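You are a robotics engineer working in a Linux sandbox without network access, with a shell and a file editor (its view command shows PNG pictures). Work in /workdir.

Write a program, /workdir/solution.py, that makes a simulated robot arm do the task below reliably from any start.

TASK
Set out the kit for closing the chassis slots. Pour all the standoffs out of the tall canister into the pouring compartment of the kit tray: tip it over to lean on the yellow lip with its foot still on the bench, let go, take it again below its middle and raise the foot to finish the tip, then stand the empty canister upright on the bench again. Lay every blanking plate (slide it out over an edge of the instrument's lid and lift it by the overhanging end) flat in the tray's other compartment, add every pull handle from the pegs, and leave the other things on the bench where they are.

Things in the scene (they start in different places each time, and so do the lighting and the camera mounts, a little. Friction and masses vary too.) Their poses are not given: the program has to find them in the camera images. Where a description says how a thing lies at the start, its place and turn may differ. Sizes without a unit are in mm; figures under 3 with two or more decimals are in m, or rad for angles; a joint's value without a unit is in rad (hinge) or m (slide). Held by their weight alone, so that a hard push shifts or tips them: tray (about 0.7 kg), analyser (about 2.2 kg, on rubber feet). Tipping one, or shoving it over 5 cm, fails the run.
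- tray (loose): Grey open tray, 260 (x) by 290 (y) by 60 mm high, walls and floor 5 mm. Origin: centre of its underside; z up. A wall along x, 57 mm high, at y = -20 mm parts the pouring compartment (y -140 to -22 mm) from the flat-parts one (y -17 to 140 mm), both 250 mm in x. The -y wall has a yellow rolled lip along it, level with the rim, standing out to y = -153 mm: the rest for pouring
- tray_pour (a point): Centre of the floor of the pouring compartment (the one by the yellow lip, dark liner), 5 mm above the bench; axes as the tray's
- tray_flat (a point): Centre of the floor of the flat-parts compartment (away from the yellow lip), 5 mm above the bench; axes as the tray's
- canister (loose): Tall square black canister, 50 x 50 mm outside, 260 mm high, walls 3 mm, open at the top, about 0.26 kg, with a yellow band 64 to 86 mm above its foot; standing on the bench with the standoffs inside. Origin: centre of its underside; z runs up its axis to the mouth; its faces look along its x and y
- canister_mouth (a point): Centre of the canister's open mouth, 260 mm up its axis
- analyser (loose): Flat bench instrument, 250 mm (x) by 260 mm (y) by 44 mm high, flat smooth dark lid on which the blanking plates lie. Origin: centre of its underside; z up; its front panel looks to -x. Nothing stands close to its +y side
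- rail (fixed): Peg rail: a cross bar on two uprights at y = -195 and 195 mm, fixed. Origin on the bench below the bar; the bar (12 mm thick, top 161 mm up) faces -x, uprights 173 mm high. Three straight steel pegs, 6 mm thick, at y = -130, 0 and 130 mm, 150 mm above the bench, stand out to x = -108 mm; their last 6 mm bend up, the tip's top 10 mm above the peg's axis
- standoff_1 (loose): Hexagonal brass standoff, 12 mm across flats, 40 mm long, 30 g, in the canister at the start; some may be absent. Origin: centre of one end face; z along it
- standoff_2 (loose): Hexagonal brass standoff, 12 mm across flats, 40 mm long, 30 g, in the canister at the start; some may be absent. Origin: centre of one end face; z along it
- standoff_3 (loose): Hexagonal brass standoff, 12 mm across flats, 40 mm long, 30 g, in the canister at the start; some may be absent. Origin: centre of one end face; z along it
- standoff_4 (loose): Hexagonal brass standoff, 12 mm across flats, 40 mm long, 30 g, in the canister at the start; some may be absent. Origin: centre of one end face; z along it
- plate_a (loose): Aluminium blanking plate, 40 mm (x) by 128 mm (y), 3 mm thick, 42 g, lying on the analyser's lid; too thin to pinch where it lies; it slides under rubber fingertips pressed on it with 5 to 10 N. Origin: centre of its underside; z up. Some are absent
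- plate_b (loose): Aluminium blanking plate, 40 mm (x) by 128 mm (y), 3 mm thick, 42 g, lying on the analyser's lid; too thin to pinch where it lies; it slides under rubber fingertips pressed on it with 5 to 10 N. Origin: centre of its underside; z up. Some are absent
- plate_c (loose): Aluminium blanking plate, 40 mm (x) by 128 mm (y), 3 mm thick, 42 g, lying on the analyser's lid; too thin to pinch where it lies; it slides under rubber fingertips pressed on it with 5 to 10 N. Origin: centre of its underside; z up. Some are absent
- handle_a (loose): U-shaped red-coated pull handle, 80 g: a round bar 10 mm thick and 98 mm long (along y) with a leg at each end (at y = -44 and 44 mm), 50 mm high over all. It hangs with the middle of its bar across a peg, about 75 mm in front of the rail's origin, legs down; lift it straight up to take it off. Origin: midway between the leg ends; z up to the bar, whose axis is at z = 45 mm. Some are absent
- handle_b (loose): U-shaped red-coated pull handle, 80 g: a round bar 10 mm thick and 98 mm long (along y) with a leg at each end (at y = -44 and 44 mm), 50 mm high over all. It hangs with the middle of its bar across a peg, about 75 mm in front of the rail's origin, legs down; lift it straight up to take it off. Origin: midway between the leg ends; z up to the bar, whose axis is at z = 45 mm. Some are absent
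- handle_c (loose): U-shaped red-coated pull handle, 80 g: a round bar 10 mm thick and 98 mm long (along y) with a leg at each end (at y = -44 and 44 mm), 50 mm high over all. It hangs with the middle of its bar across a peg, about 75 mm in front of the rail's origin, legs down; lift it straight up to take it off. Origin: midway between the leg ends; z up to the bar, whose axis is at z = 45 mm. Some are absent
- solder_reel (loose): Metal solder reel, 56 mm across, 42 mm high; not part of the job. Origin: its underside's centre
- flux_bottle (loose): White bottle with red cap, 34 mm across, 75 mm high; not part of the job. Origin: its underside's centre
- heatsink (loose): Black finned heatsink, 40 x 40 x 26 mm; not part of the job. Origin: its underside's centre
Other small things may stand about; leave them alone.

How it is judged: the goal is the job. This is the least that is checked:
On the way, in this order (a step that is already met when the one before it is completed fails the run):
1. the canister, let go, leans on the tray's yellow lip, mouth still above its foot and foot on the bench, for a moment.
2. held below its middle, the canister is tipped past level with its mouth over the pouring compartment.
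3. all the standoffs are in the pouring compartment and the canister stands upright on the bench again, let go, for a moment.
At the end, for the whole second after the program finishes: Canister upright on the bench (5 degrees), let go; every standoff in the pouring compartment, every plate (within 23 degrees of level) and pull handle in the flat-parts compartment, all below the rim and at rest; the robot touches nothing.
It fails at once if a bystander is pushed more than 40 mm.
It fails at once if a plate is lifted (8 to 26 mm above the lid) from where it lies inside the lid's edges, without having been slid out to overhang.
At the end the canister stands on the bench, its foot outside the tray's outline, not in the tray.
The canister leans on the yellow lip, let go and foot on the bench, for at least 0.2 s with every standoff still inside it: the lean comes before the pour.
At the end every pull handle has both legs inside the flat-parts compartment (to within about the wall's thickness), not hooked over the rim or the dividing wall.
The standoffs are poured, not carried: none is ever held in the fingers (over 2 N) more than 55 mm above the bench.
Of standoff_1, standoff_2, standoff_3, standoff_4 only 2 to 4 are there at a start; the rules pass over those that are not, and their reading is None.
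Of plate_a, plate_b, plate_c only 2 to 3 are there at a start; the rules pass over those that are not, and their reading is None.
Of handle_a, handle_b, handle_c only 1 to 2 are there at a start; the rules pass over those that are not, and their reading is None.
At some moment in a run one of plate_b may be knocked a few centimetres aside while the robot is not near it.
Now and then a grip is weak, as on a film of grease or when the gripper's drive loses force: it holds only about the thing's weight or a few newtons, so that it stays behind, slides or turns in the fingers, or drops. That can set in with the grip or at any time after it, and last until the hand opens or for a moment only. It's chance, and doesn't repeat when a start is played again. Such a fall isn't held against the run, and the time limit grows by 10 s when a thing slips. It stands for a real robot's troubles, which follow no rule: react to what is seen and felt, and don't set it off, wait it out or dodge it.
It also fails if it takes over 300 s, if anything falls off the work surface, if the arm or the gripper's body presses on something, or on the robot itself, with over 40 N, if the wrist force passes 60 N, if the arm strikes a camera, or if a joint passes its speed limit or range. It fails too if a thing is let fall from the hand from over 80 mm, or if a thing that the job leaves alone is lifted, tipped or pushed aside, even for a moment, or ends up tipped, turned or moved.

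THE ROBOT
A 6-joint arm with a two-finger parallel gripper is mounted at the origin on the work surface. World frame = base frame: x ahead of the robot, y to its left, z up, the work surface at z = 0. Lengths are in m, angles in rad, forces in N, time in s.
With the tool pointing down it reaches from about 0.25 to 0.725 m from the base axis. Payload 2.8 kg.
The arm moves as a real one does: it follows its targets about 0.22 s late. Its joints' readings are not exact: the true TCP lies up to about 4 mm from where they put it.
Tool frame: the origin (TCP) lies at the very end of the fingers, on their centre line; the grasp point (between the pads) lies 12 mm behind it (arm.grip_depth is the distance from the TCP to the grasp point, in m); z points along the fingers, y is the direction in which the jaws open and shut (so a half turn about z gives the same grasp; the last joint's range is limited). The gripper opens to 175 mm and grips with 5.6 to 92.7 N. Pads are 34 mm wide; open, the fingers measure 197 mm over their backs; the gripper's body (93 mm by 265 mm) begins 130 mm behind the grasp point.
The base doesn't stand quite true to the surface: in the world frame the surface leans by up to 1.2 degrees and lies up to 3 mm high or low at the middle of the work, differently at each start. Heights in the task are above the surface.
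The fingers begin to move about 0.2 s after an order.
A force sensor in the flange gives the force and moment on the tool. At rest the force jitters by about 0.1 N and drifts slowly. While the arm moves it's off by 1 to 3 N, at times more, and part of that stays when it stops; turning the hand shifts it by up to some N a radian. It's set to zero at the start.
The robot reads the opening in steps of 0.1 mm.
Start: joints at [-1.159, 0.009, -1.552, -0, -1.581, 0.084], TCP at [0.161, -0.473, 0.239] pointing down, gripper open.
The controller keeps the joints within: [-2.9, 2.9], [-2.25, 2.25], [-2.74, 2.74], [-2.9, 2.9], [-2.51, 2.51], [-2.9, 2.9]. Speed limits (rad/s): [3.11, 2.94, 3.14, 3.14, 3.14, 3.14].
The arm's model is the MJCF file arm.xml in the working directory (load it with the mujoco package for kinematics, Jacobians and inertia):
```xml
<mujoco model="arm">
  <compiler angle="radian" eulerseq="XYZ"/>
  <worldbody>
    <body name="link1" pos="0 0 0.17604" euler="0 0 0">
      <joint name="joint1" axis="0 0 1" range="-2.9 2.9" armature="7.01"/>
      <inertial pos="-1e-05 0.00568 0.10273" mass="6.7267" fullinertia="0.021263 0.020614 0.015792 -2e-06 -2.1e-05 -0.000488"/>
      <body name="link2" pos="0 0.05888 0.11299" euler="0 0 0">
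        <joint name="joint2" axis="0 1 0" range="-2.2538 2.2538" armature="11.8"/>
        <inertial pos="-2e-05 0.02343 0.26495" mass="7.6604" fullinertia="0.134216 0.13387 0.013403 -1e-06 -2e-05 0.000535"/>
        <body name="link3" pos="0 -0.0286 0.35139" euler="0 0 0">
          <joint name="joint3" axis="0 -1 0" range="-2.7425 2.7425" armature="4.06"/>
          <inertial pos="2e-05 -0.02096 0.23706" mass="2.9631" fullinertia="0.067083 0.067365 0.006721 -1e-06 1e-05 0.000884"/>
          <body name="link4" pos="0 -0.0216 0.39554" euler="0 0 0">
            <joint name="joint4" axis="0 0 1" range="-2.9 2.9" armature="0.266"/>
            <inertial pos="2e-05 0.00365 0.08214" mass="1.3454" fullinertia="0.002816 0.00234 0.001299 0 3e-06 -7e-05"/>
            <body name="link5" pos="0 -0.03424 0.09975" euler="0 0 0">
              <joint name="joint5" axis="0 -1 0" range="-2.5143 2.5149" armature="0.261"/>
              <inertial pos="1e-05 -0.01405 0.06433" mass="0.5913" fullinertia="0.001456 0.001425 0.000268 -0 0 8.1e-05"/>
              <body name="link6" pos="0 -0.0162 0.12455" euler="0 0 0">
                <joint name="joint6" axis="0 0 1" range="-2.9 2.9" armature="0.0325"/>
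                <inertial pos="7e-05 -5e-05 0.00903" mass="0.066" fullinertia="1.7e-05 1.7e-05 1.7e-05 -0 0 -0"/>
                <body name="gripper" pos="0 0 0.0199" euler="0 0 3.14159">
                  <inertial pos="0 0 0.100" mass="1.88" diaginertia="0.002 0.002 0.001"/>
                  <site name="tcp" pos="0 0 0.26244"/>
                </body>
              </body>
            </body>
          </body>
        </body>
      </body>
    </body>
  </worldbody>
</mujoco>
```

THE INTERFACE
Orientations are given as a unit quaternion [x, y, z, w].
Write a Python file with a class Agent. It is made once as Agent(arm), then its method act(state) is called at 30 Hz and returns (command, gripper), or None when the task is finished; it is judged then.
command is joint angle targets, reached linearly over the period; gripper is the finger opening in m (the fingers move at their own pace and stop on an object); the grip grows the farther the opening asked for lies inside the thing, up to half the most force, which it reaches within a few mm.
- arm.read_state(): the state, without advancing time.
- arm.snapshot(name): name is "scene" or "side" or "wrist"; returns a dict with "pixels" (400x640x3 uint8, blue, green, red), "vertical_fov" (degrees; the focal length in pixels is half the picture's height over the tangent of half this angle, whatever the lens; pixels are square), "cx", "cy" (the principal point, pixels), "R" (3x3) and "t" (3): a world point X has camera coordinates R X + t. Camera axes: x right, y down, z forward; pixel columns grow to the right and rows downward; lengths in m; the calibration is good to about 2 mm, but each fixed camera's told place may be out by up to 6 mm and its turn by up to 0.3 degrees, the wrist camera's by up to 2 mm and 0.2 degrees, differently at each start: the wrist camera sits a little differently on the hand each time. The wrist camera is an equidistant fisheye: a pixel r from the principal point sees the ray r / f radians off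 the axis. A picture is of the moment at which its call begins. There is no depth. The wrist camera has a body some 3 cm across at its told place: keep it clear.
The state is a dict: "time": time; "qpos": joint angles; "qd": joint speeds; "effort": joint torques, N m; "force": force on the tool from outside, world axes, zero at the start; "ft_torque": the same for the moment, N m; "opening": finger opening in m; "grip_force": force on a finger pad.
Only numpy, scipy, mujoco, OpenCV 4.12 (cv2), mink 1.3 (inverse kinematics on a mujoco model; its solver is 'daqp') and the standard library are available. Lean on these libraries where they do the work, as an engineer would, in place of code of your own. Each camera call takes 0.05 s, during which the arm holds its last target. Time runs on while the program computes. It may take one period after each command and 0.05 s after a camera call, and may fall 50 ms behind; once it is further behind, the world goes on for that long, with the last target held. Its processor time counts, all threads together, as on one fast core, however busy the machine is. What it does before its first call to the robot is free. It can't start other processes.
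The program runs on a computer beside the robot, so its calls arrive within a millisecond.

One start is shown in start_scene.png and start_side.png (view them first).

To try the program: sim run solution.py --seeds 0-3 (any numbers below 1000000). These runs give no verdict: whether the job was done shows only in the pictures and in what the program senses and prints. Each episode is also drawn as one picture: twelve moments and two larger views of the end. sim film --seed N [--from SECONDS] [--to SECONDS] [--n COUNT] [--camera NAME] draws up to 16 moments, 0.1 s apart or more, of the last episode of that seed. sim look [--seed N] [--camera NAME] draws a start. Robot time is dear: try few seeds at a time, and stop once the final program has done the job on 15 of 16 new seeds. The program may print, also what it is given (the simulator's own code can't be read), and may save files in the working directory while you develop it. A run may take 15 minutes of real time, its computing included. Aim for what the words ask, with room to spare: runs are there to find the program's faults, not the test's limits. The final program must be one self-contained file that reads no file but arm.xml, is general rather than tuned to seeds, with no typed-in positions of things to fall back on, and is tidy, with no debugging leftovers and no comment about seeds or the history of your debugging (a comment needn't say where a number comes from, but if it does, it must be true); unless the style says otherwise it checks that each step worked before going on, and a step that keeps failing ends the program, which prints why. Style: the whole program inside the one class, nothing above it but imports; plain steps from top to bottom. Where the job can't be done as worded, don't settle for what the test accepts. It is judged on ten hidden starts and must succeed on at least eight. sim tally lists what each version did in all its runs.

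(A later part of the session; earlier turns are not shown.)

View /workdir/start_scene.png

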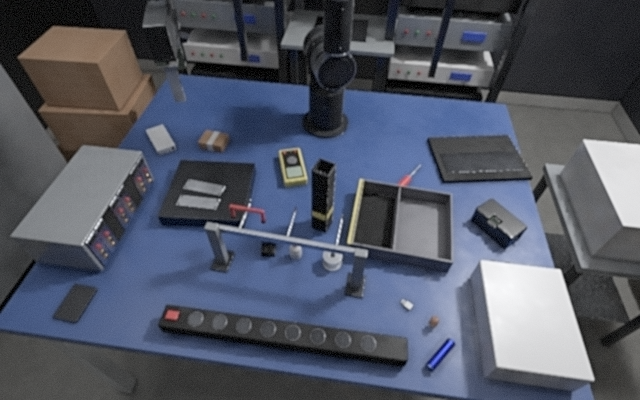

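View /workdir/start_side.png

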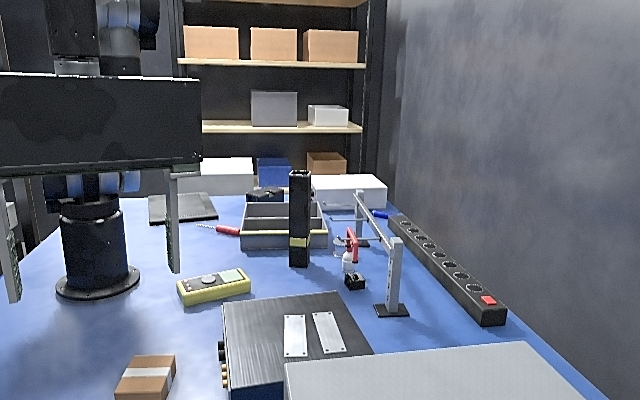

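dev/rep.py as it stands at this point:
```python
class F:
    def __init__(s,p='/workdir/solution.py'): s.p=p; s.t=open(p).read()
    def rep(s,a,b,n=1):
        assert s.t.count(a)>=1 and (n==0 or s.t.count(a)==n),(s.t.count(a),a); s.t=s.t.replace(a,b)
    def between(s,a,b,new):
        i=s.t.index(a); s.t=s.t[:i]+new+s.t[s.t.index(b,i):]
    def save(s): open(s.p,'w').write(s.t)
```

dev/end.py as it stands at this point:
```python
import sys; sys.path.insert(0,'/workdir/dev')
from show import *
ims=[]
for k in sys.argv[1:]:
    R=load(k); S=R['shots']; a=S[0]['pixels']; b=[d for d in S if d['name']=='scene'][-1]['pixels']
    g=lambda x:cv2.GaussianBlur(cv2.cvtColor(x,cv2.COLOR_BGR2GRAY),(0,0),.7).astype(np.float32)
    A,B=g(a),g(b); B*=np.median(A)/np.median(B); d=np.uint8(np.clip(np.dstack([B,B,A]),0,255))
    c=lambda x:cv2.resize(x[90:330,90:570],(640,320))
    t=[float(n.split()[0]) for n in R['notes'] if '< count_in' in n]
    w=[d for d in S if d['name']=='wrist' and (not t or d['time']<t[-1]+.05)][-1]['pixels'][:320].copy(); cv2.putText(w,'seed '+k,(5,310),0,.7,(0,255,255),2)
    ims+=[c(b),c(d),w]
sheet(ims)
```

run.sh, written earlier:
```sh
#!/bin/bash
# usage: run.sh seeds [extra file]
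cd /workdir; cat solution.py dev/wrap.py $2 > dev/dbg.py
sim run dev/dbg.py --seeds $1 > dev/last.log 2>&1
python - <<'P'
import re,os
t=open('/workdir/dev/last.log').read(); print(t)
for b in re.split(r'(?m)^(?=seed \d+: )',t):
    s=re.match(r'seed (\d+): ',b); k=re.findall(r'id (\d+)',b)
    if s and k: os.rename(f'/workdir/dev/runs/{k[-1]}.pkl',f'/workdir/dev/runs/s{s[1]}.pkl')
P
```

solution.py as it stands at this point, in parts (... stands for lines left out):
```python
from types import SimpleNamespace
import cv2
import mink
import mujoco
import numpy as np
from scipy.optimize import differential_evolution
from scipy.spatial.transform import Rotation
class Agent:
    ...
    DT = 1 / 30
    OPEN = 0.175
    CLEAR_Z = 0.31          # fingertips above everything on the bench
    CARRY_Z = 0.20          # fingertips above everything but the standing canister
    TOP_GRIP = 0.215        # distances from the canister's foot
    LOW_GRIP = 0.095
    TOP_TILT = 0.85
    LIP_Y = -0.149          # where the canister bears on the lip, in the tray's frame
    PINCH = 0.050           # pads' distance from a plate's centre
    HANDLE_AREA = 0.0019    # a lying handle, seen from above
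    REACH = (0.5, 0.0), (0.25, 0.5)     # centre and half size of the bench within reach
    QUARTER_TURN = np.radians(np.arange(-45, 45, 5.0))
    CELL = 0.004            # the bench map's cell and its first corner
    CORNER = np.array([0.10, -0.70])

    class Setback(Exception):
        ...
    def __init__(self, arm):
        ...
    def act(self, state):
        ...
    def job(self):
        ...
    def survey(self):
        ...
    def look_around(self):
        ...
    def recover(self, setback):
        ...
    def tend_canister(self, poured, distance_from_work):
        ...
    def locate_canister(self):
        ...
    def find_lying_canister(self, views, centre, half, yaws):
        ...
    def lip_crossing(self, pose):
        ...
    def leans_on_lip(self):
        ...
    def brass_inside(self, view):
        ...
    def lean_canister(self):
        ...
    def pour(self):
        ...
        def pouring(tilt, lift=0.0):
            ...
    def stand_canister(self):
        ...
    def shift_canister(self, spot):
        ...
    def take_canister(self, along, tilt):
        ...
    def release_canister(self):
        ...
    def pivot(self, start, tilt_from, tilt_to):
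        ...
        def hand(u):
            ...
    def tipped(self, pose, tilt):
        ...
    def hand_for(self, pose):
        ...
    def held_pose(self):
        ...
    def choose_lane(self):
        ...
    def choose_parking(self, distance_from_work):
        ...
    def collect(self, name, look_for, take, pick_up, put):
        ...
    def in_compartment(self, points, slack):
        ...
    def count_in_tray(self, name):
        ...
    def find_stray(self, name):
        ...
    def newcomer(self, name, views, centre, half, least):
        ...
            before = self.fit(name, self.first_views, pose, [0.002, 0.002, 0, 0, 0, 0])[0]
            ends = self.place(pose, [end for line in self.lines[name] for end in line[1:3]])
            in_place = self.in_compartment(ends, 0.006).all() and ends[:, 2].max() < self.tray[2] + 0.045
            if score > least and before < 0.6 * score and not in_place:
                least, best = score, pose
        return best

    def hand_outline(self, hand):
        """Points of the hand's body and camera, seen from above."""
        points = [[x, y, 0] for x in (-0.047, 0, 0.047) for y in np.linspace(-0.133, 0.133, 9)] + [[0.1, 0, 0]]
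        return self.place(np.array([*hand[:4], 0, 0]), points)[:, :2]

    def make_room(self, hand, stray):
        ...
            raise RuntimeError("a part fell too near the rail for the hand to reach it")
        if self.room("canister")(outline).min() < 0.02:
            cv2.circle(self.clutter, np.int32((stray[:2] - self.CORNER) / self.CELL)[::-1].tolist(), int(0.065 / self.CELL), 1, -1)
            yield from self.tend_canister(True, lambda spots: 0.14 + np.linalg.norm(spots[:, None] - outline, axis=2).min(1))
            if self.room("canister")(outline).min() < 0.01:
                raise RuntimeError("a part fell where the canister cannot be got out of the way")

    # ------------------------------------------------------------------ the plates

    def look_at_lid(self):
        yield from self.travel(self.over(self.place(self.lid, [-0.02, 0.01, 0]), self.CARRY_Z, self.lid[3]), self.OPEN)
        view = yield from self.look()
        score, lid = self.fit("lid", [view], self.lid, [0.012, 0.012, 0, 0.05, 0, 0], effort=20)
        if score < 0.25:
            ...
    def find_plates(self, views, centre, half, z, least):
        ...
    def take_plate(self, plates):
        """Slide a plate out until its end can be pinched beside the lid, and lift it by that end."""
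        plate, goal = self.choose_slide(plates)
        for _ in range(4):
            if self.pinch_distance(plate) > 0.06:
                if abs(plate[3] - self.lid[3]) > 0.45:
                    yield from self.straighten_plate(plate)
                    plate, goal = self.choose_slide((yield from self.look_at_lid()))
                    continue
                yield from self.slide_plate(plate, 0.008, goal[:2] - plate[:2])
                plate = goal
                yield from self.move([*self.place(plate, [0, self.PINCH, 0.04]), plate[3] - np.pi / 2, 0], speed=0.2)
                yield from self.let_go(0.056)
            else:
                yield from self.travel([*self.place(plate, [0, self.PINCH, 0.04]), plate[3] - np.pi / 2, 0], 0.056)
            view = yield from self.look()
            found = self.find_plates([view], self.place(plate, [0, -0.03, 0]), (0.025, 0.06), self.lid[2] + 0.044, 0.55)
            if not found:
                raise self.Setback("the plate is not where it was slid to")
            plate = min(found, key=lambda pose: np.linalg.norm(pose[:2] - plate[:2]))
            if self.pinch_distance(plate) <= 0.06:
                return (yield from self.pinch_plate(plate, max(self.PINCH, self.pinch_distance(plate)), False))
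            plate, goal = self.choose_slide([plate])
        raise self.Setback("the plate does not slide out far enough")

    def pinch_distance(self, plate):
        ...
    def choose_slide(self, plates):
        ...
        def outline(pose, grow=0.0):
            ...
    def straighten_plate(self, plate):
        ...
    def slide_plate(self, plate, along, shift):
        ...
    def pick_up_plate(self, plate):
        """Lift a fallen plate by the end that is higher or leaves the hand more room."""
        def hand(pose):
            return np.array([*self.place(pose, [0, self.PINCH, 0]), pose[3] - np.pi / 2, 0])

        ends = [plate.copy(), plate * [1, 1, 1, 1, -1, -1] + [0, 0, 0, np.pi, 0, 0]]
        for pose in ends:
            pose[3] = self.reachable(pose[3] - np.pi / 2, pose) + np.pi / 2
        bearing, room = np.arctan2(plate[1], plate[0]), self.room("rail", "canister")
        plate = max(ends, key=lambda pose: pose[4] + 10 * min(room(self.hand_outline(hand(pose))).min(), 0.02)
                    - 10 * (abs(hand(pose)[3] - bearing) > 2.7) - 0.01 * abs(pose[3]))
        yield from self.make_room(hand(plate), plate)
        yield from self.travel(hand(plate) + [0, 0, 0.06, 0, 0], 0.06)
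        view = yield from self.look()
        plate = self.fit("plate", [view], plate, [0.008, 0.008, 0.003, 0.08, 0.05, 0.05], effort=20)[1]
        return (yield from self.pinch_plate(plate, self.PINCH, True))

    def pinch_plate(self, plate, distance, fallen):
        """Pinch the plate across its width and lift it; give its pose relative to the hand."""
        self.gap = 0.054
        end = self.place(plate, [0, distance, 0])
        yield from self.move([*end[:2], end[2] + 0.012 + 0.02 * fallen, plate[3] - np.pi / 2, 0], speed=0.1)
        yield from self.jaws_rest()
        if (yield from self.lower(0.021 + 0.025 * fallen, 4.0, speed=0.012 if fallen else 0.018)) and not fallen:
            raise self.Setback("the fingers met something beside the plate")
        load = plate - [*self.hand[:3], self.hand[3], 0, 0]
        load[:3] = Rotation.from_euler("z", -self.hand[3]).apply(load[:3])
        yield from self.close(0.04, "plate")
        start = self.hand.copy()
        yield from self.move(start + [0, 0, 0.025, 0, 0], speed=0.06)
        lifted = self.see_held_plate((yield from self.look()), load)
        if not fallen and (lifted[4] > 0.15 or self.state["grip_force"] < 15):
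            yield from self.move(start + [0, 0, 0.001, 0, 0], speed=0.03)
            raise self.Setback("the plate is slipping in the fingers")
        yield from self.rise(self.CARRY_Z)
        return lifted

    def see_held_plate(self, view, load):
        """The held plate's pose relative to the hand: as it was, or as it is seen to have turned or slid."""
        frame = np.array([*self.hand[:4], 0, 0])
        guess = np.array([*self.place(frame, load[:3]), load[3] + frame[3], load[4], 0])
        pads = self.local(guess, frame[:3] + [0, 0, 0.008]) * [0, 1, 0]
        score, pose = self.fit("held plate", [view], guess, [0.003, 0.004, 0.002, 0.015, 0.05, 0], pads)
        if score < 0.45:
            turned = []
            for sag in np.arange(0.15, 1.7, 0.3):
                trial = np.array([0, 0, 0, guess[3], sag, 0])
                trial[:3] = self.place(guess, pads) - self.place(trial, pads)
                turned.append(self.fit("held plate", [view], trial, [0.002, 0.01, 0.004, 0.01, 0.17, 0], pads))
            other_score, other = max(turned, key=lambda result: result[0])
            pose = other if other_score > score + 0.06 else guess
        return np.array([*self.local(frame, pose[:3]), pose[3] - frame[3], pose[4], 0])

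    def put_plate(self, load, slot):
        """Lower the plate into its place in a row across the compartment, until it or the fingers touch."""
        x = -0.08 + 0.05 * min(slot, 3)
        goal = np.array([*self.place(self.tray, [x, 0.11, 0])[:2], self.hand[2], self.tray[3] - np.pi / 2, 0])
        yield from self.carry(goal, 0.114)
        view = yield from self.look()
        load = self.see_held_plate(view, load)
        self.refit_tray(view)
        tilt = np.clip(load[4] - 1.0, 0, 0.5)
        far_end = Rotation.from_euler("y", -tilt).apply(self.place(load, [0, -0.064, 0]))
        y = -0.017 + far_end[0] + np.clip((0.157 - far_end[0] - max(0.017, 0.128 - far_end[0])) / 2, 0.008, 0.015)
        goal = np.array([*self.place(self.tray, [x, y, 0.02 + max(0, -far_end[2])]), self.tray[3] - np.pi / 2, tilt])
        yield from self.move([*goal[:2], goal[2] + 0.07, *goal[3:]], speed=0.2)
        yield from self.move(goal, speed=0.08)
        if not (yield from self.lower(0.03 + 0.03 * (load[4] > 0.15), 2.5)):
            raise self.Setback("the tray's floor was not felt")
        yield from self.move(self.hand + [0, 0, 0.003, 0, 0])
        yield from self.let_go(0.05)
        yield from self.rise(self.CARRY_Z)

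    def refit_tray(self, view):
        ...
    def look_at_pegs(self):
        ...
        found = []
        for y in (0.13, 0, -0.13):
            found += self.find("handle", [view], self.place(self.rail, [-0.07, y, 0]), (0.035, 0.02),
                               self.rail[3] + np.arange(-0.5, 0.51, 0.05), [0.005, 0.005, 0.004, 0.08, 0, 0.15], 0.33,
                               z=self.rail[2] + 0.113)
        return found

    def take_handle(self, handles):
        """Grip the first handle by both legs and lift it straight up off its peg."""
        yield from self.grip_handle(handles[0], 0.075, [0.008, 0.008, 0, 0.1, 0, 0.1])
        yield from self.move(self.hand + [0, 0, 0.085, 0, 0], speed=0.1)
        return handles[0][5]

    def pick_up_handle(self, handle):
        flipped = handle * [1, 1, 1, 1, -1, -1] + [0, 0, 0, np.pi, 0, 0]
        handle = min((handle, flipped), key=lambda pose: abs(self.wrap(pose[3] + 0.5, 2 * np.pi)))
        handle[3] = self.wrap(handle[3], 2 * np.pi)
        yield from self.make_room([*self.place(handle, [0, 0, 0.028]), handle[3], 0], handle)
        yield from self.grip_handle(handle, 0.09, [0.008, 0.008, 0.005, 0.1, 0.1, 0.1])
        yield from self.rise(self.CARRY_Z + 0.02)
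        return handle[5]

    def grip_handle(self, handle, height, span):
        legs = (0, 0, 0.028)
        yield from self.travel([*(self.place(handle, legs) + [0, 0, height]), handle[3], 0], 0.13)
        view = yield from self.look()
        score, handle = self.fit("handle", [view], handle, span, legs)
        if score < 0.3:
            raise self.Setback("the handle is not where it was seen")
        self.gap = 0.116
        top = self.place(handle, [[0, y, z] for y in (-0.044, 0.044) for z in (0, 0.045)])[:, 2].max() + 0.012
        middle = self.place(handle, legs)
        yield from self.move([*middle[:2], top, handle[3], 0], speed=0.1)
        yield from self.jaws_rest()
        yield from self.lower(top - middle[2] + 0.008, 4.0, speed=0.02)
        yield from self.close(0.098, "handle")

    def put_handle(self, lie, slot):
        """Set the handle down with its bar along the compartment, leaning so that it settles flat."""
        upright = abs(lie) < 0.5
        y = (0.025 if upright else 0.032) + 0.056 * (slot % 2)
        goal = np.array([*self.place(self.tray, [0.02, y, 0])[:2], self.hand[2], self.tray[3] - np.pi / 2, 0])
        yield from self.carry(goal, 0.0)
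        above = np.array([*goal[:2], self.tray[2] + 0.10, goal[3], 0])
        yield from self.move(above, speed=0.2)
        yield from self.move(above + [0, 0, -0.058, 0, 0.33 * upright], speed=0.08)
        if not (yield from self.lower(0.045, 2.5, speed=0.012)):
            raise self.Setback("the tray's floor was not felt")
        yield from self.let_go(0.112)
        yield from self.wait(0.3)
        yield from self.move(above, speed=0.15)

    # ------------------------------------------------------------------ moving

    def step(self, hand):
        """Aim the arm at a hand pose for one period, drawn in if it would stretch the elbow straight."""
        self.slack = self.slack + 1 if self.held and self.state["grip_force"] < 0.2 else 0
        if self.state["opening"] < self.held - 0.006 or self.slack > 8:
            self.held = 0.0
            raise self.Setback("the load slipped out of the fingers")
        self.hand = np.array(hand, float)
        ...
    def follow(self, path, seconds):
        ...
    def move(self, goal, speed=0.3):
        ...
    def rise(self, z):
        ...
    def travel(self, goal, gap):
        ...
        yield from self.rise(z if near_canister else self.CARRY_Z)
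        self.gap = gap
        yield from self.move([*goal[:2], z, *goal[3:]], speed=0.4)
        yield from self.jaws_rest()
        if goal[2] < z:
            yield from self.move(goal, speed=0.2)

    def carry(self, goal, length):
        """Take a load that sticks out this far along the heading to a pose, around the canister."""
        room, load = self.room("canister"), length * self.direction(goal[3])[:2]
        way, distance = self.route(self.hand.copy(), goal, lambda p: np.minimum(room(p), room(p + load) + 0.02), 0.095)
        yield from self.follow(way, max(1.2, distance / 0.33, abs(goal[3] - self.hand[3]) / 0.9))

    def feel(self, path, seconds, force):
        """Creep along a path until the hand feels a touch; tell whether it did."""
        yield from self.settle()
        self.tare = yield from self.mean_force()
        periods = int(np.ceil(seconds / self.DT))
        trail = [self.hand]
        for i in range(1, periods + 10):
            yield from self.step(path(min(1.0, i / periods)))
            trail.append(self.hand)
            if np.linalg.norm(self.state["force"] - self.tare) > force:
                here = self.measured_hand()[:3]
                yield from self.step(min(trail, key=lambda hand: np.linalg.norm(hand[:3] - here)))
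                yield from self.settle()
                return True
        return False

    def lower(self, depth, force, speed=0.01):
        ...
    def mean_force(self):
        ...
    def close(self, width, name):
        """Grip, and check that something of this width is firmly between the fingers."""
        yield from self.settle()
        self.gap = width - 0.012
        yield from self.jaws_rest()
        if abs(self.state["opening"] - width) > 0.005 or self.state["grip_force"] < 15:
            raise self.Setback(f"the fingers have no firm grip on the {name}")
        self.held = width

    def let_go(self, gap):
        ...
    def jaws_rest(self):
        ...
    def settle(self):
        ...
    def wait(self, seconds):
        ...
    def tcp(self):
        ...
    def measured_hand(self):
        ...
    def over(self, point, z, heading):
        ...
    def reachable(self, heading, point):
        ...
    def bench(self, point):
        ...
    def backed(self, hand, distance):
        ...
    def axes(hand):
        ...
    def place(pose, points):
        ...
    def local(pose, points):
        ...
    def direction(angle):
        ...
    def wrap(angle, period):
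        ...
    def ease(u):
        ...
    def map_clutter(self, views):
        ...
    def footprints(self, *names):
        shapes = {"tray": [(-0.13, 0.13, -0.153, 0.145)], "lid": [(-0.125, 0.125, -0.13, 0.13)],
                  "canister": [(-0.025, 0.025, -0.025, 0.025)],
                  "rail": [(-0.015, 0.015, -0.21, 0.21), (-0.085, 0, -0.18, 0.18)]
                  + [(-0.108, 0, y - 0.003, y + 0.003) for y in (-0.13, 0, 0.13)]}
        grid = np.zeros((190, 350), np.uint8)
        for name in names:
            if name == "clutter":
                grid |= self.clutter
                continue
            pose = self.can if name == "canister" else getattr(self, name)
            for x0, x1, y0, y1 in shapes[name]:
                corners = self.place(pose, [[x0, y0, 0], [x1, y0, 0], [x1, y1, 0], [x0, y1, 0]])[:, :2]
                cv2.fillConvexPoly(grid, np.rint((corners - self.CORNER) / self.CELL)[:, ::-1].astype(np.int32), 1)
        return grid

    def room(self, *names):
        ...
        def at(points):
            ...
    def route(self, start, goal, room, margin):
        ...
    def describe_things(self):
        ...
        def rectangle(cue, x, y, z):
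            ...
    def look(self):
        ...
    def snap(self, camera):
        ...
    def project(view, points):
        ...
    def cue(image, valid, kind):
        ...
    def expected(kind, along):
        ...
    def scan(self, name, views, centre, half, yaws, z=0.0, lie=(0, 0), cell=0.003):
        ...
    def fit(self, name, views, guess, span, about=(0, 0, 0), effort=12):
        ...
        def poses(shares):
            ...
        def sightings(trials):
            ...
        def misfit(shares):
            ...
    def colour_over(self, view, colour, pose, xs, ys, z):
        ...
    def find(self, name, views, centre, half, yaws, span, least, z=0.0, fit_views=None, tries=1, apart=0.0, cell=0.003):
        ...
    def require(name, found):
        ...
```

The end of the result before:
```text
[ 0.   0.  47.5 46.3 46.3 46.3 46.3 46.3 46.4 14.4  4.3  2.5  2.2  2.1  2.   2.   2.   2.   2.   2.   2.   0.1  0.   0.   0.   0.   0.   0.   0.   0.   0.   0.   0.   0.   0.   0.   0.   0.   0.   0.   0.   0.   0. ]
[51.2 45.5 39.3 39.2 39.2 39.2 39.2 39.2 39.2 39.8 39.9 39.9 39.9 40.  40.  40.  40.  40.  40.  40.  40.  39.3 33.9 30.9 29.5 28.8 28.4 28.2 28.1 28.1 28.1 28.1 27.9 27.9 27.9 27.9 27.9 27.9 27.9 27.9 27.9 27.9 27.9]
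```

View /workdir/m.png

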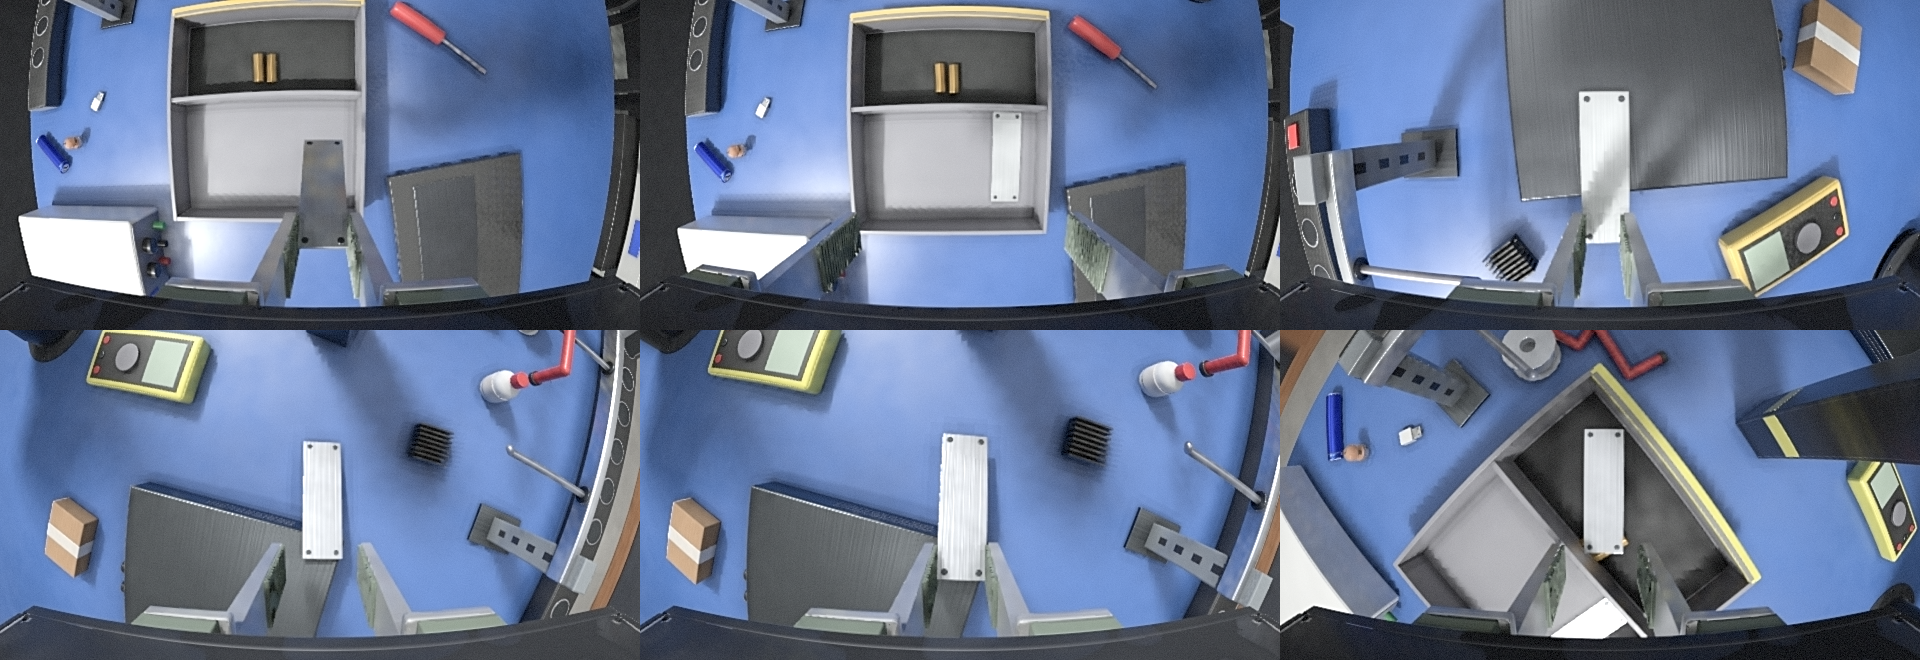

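```bash
cd /workdir; python - <<'E'
import sys; sys.path.insert(0,'dev')
from rep import F
f=F()
f.between("    def hand_outline(","    # ------------------------------------------------------------------ the plates",'''    def make_room(self, stray, grasps):
        """Choose among grasps (hand, opening, preference) of a fallen thing, and move the canister if it is in the way."""
        walls, pegs, canister = self.room("walls"), self.room("rail"), self.room("canister")
        choices = []
        for index, (hand, gap, preference) in enumerate(grasps):
            frame = np.array([*hand[:4], 0, 0])
            body = self.place(frame, [[x, y, 0] for x in (-0.047, 0, 0.047) for y in np.linspace(-0.133, 0.133, 9)] + [[0.1, 0, 0]])[:, :2]
            fingers = self.place(frame, [[x, side * (gap / 2 + y), 0] for x in (-0.017, 0, 0.017) for y in (0, 0.011) for side in (-1, 1)])
            margin = min(pegs(body).min() if hand[2] < 0.04 else pegs(fingers).min(),
                         walls(fingers).min() if hand[2] < self.tray[2] + 0.055 else 1, 0.012)
            if margin > 0 and abs(hand[3] - np.arctan2(hand[1], hand[0])) < 2.7:
                choices.append((preference + 100 * margin + 10 * min(canister(body).min(), 0.02), index, body))
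        if not choices:
            raise RuntimeError("a part fell where the hand cannot reach it")
        _, index, body = max(choices, key=lambda choice: choice[0])
        if canister(body).min() < 0.02:
            cv2.circle(self.clutter, np.int32((stray[:2] - self.CORNER) / self.CELL)[::-1].tolist(), int(0.065 / self.CELL), 1, -1)
            yield from self.tend_canister(True, lambda spots: 0.14 + np.linalg.norm(spots[:, None] - body, axis=2).min(1))
            if self.room("canister")(body).min() < 0.01:
                raise RuntimeError("a part fell where the canister cannot be got out of the way")
        return index

''')
f.between('''        """Lift a fallen plate by the end''','''        load = plate - [''','''        """Pinch a fallen plate where the hand has room, at its higher end if it can, and lift it above everything."""
        ends = [plate.copy(), plate * [1, 1, 1, 1, -1, -1] + [0, 0, 0, np.pi, 0, 0]]
        for pose in ends:
            pose[3] = self.reachable(pose[3] - np.pi / 2, pose) + np.pi / 2
        options = [(pose, distance) for pose in ends for distance in (self.PINCH, 0.025, 0.0)]
        grasps = [(self.hand_at_plate(pose, distance, 0), 0.054, pose[4] + distance - 0.01 * abs(pose[3])) for pose, distance in options]
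        plate, distance = options[(yield from self.make_room(plate, grasps))]
        yield from self.travel(self.hand_at_plate(plate, distance, 0.07), 0.054)
        view = yield from self.look()
        plate = self.fit("plate", [view], plate, [0.008, 0.008, 0.003, 0.08, 0.05, 0.05], effort=20)[1]
        yield from self.move(self.hand_at_plate(plate, distance, 0.07))
        if (yield from self.lower(0.055, 3.0, speed=0.016)):
            raise self.Setback("the fingers met something above the fallen plate")
        yield from self.lower(0.026, 3.0, speed=0.007)
        load = yield from self.lift_plate(plate)
        yield from self.rise(self.CLEAR_Z + 0.05)
        return load

    def hand_at_plate(self, plate, distance, height):
        return np.array([*(self.place(plate, [0, distance, 0]) + [0, 0, height]), plate[3] - np.pi / 2, 0])

    def pinch_plate(self, plate, distance):
        """Lower the fingers either side of the plate's overhanging end and lift it; put it back if it slips."""
        self.gap = 0.054
        yield from self.move(self.hand_at_plate(plate, distance, 0.010), speed=0.1)
        if (yield from self.lower(0.019, 4.0, speed=0.016)):
            raise self.Setback("the fingers met something beside the plate")
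        start = self.hand.copy()
        load = yield from self.lift_plate(plate)
        if load[4] > 0.15 or self.state["grip_force"] < 15:
            yield from self.move(start + [0, 0, 0.001, 0, 0], speed=0.03)
            raise self.Setback("the plate is slipping in the fingers")
        yield from self.rise(self.CARRY_Z)
        return load

    def lift_plate(self, plate):
        """Grip the plate across its width and raise it a little; give its pose relative to the hand."""
''')
f.between("        load = plate - [","    def see_held_plate(",'''        load = np.array([*self.local(np.array([*self.hand[:4], 0, 0]), plate[:3]), plate[3] - self.hand[3], plate[4], 0])
        yield from self.close(0.04, "plate")
        yield from self.move(self.hand + [0, 0, 0.025, 0, 0], speed=0.06)
        return self.see_held_plate((yield from self.look()), load)

''')
f.rep("max(self.PINCH, self.pinch_distance(plate)), False))","max(self.PINCH, self.pinch_distance(plate))))")
f.rep("[*self.place(plate, [0, self.PINCH, 0.04]), plate[3] - np.pi / 2, 0]","self.hand_at_plate(plate, self.PINCH, 0.04)",2)
f.rep('''        goal = np.array([*self.place(self.tray, [x, 0.11, 0])[:2], self.hand[2], self.tray[3] - np.pi / 2, 0])
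        yield from self.carry(goal, 0.114)''','''        yield from self.carry(np.array([*self.place(self.tray, [x, 0.11, 0])[:2], self.CARRY_Z, self.tray[3] - np.pi / 2, 0]), 0.114)''')
f.between("    def carry(","    def feel(",'''    def carry(self, goal, length):
        """Take a load at its present height around the canister, and then down to a pose.

        A long load, which sticks out along the heading and may sag, is kept away from the pegs too.
        """
        canister, pegs, load = self.room("canister"), self.room("rail"), length * self.direction(goal[3])[:2]

        def room(points):
            if not length:
                return canister(points)
            return np.min([canister(points), canister(points + load) + 0.02, pegs(points + load) + 0.055], axis=0)

        way, distance = self.route(self.hand.copy(), np.array([*goal[:2], self.hand[2], *goal[3:]]), room, 0.095)
        yield from self.follow(way, max(1.2, distance / 0.33, abs(goal[3] - self.hand[3]) / 0.9))
        if goal[2] < self.hand[2]:
            yield from self.move(goal, speed=0.2)

''')
f.between("    def take_handle(","    # ------------------------------------------------------------------ moving",'''    def take_handle(self, handles):
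        """Grip the first handle by both legs and lift it straight up off its peg."""
        yield from self.grip_handle(handles[0], self.BY_LEGS, 0, [0.008, 0.008, 0, 0.1, 0, 0.1], 0.018)
        yield from self.move(self.hand + [0, 0, 0.085, 0, 0], speed=0.1)
        return self.BY_LEGS, True

    def pick_up_handle(self, handle):
        """Grip a fallen handle by its legs or its bar, whichever the hand has room for, and lift it above everything."""
        options, grasps = [], []
        for quarter, (point, width) in enumerate([self.BY_LEGS, self.BY_BAR] * 2):
            heading = self.reachable(handle[3] + quarter * np.pi / 2, handle)
            options.append(((point, width), heading - handle[3]))
            grasps.append((np.array([*self.place(handle, point), heading, 0]), width + 0.018, 2 * width - 0.02 * abs(heading + 1)))
        grip, turn = options[(yield from self.make_room(handle, grasps))]
        yield from self.grip_handle(handle, grip, turn, [0.008, 0.008, 0.004, 0.1, 0.1, 0.1], 0.01)
        yield from self.rise(self.CLEAR_Z + 0.02)
        return grip, abs(handle[5]) < 0.5

    def grip_handle(self, handle, grip, turn, span, speed):
        point, width = grip
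        yield from self.travel([*(self.place(handle, point) + [0, 0, 0.075]), handle[3] + turn, 0], max(width + 0.03, 0.06))
        view = yield from self.look()
        score, handle = self.fit("handle", [view], handle, span, point)
        if score < 0.25:
            raise self.Setback("the handle is not where it was seen")
        self.gap = width + 0.018
        top = max(self.place(handle, [[0, y, z] for y in (-0.044, 0.044) for z in (0, 0.045)])[:, 2].max() + 0.012, self.tray[2] + 0.065)
        middle = self.place(handle, point)
        yield from self.move([*middle[:2], top, handle[3] + turn, 0], speed=0.1)
        yield from self.jaws_rest()
        yield from self.lower(top - middle[2] + 0.008, 3.5, speed)
        yield from self.close(width, "handle")

    def put_handle(self, load, slot):
        """Set the handle down in the compartment; one held upright by its legs is leant so that it settles flat."""
        grip, upright = load
        lean = 0.33 if upright and grip is self.BY_LEGS else 0.0
        y = 0.06 if grip is self.BY_BAR else (0.025 if upright else 0.032) + 0.056 * (slot % 2)
        above = np.array([*self.place(self.tray, [0.02, y, 0.115]), self.tray[3] - np.pi / 2, 0])
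        yield from self.carry(above, 0.0)
        yield from self.move(above + [0, 0, -0.073, 0, lean], speed=0.08)
        if not (yield from self.lower(0.045, 2.5, speed=0.012)):
            raise self.Setback("the tray's floor was not felt")
        yield from self.move(self.hand + [0, 0, 0.002, 0, 0])
        yield from self.let_go(grip[1] + 0.014)
        yield from self.wait(0.3)
        yield from self.move(above, speed=0.15)

''')
f.rep('''    HANDLE_AREA =''','''    BY_LEGS = (0, 0, 0.028), 0.098      # grips of a handle: the point between the pads, and the width
    BY_BAR = (0, 0, 0.045), 0.010
    HANDLE_AREA =''')
f.rep("self.gap = width - 0.012","self.gap = max(0.0, width - 0.012)")
f.rep('''                  "canister": [(-0.025, 0.025, -0.025, 0.025)],
''','''                  "walls": [(-0.13, 0.13, *ys) for ys in ((-0.153, -0.14), (-0.022, -0.017), (0.14, 0.145))]
                  + [(*xs, -0.145, 0.145) for xs in ((-0.13, -0.125), (0.125, 0.13))],
                  "canister": [(-0.025, 0.025, -0.025, 0.025)],
''')
f.rep('''pose = self.can if name == "canister" else getattr(self, name)''','''pose = {"tray": self.tray, "walls": self.tray, "lid": self.lid, "canister": self.can, "rail": self.rail}[name]''')
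f.save()
x=F('dev/x_fault.py')
x.between("PLAN={","class Agent",'''PLAN={
'1773':[('put_handle',1,lambda s:s.hand[1]>.17,.104,.2)],
'3909':[('pinch_plate',1,lambda s:s.hand[2]>.16,.046,.15),('put_handle',1,lambda s:s.hand[1]>.24,.104,.2)],
}
''')
x.save()
E
time dev/run.sh 3,10,20,21 dev/x_fault.py;  python dev/end.py 3 10 20 21
```

View /workdir/m.png

```text
seed 3: ran (165.02 s, 5.61 s of it while the program computed)
  peaks (forces smoothed over 0.04 s; joint_speed as a share of its limit): {'wrist_N': 15.51, 'joint_speed': 0.73}
  printed:
    132.7 fault put_handle
    133 s: the load slipped out of the fingers
    Stopped at 163 s: a part fell where the hand cannot reach it
    id 17730 wall 465 snap 32 n 33
seed 10: ran (231.04 s, 9.39 s of it while the program computed)
  peaks (forces smoothed over 0.04 s; joint_speed as a share of its limit): {'wrist_N': 17.05, 'joint_speed': 0.73}
  printed:
    80.2 fault pinch_plate
    81 s: the load slipped out of the fingers
    97 s: the fingers met something beside the plate
    170.7 fault put_handle
    171 s: the load slipped out of the fingers
    The kit is set out.
    id 39090 wall 690 snap 41 n 47
seed 20: ran (178.47 s, 4.12 s of it while the program computed)
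  peaks (forces smoothed over 0.04 s; joint_speed as a share of its limit): {'wrist_N': 15.76, 'joint_speed': 0.73}
  printed:
    The kit is set out.
    id 13928 wall 522 snap 30 n 31
seed 21: ran (176.72 s, 3.88 s of it while the program computed)
  peaks (forces smoothed over 0.04 s; joint_speed as a share of its limit): {'wrist_N': 15.93, 'joint_speed': 0.73}
  printed:
    The kit is set out.
    id 96288 wall 486 snap 30 n 31
seed 3 drawn, picture: /workdir/pics/film_36_3.png
seed 10 drawn, picture: /workdir/pics/film_36_10.png
seed 20 drawn, picture: /workdir/pics/film_36_20.png
seed 21 drawn, picture: /workdir/pics/film_36_21.png
4 run


real	11m43.353s
user	0m0.134s
sys	0m0.031s
```

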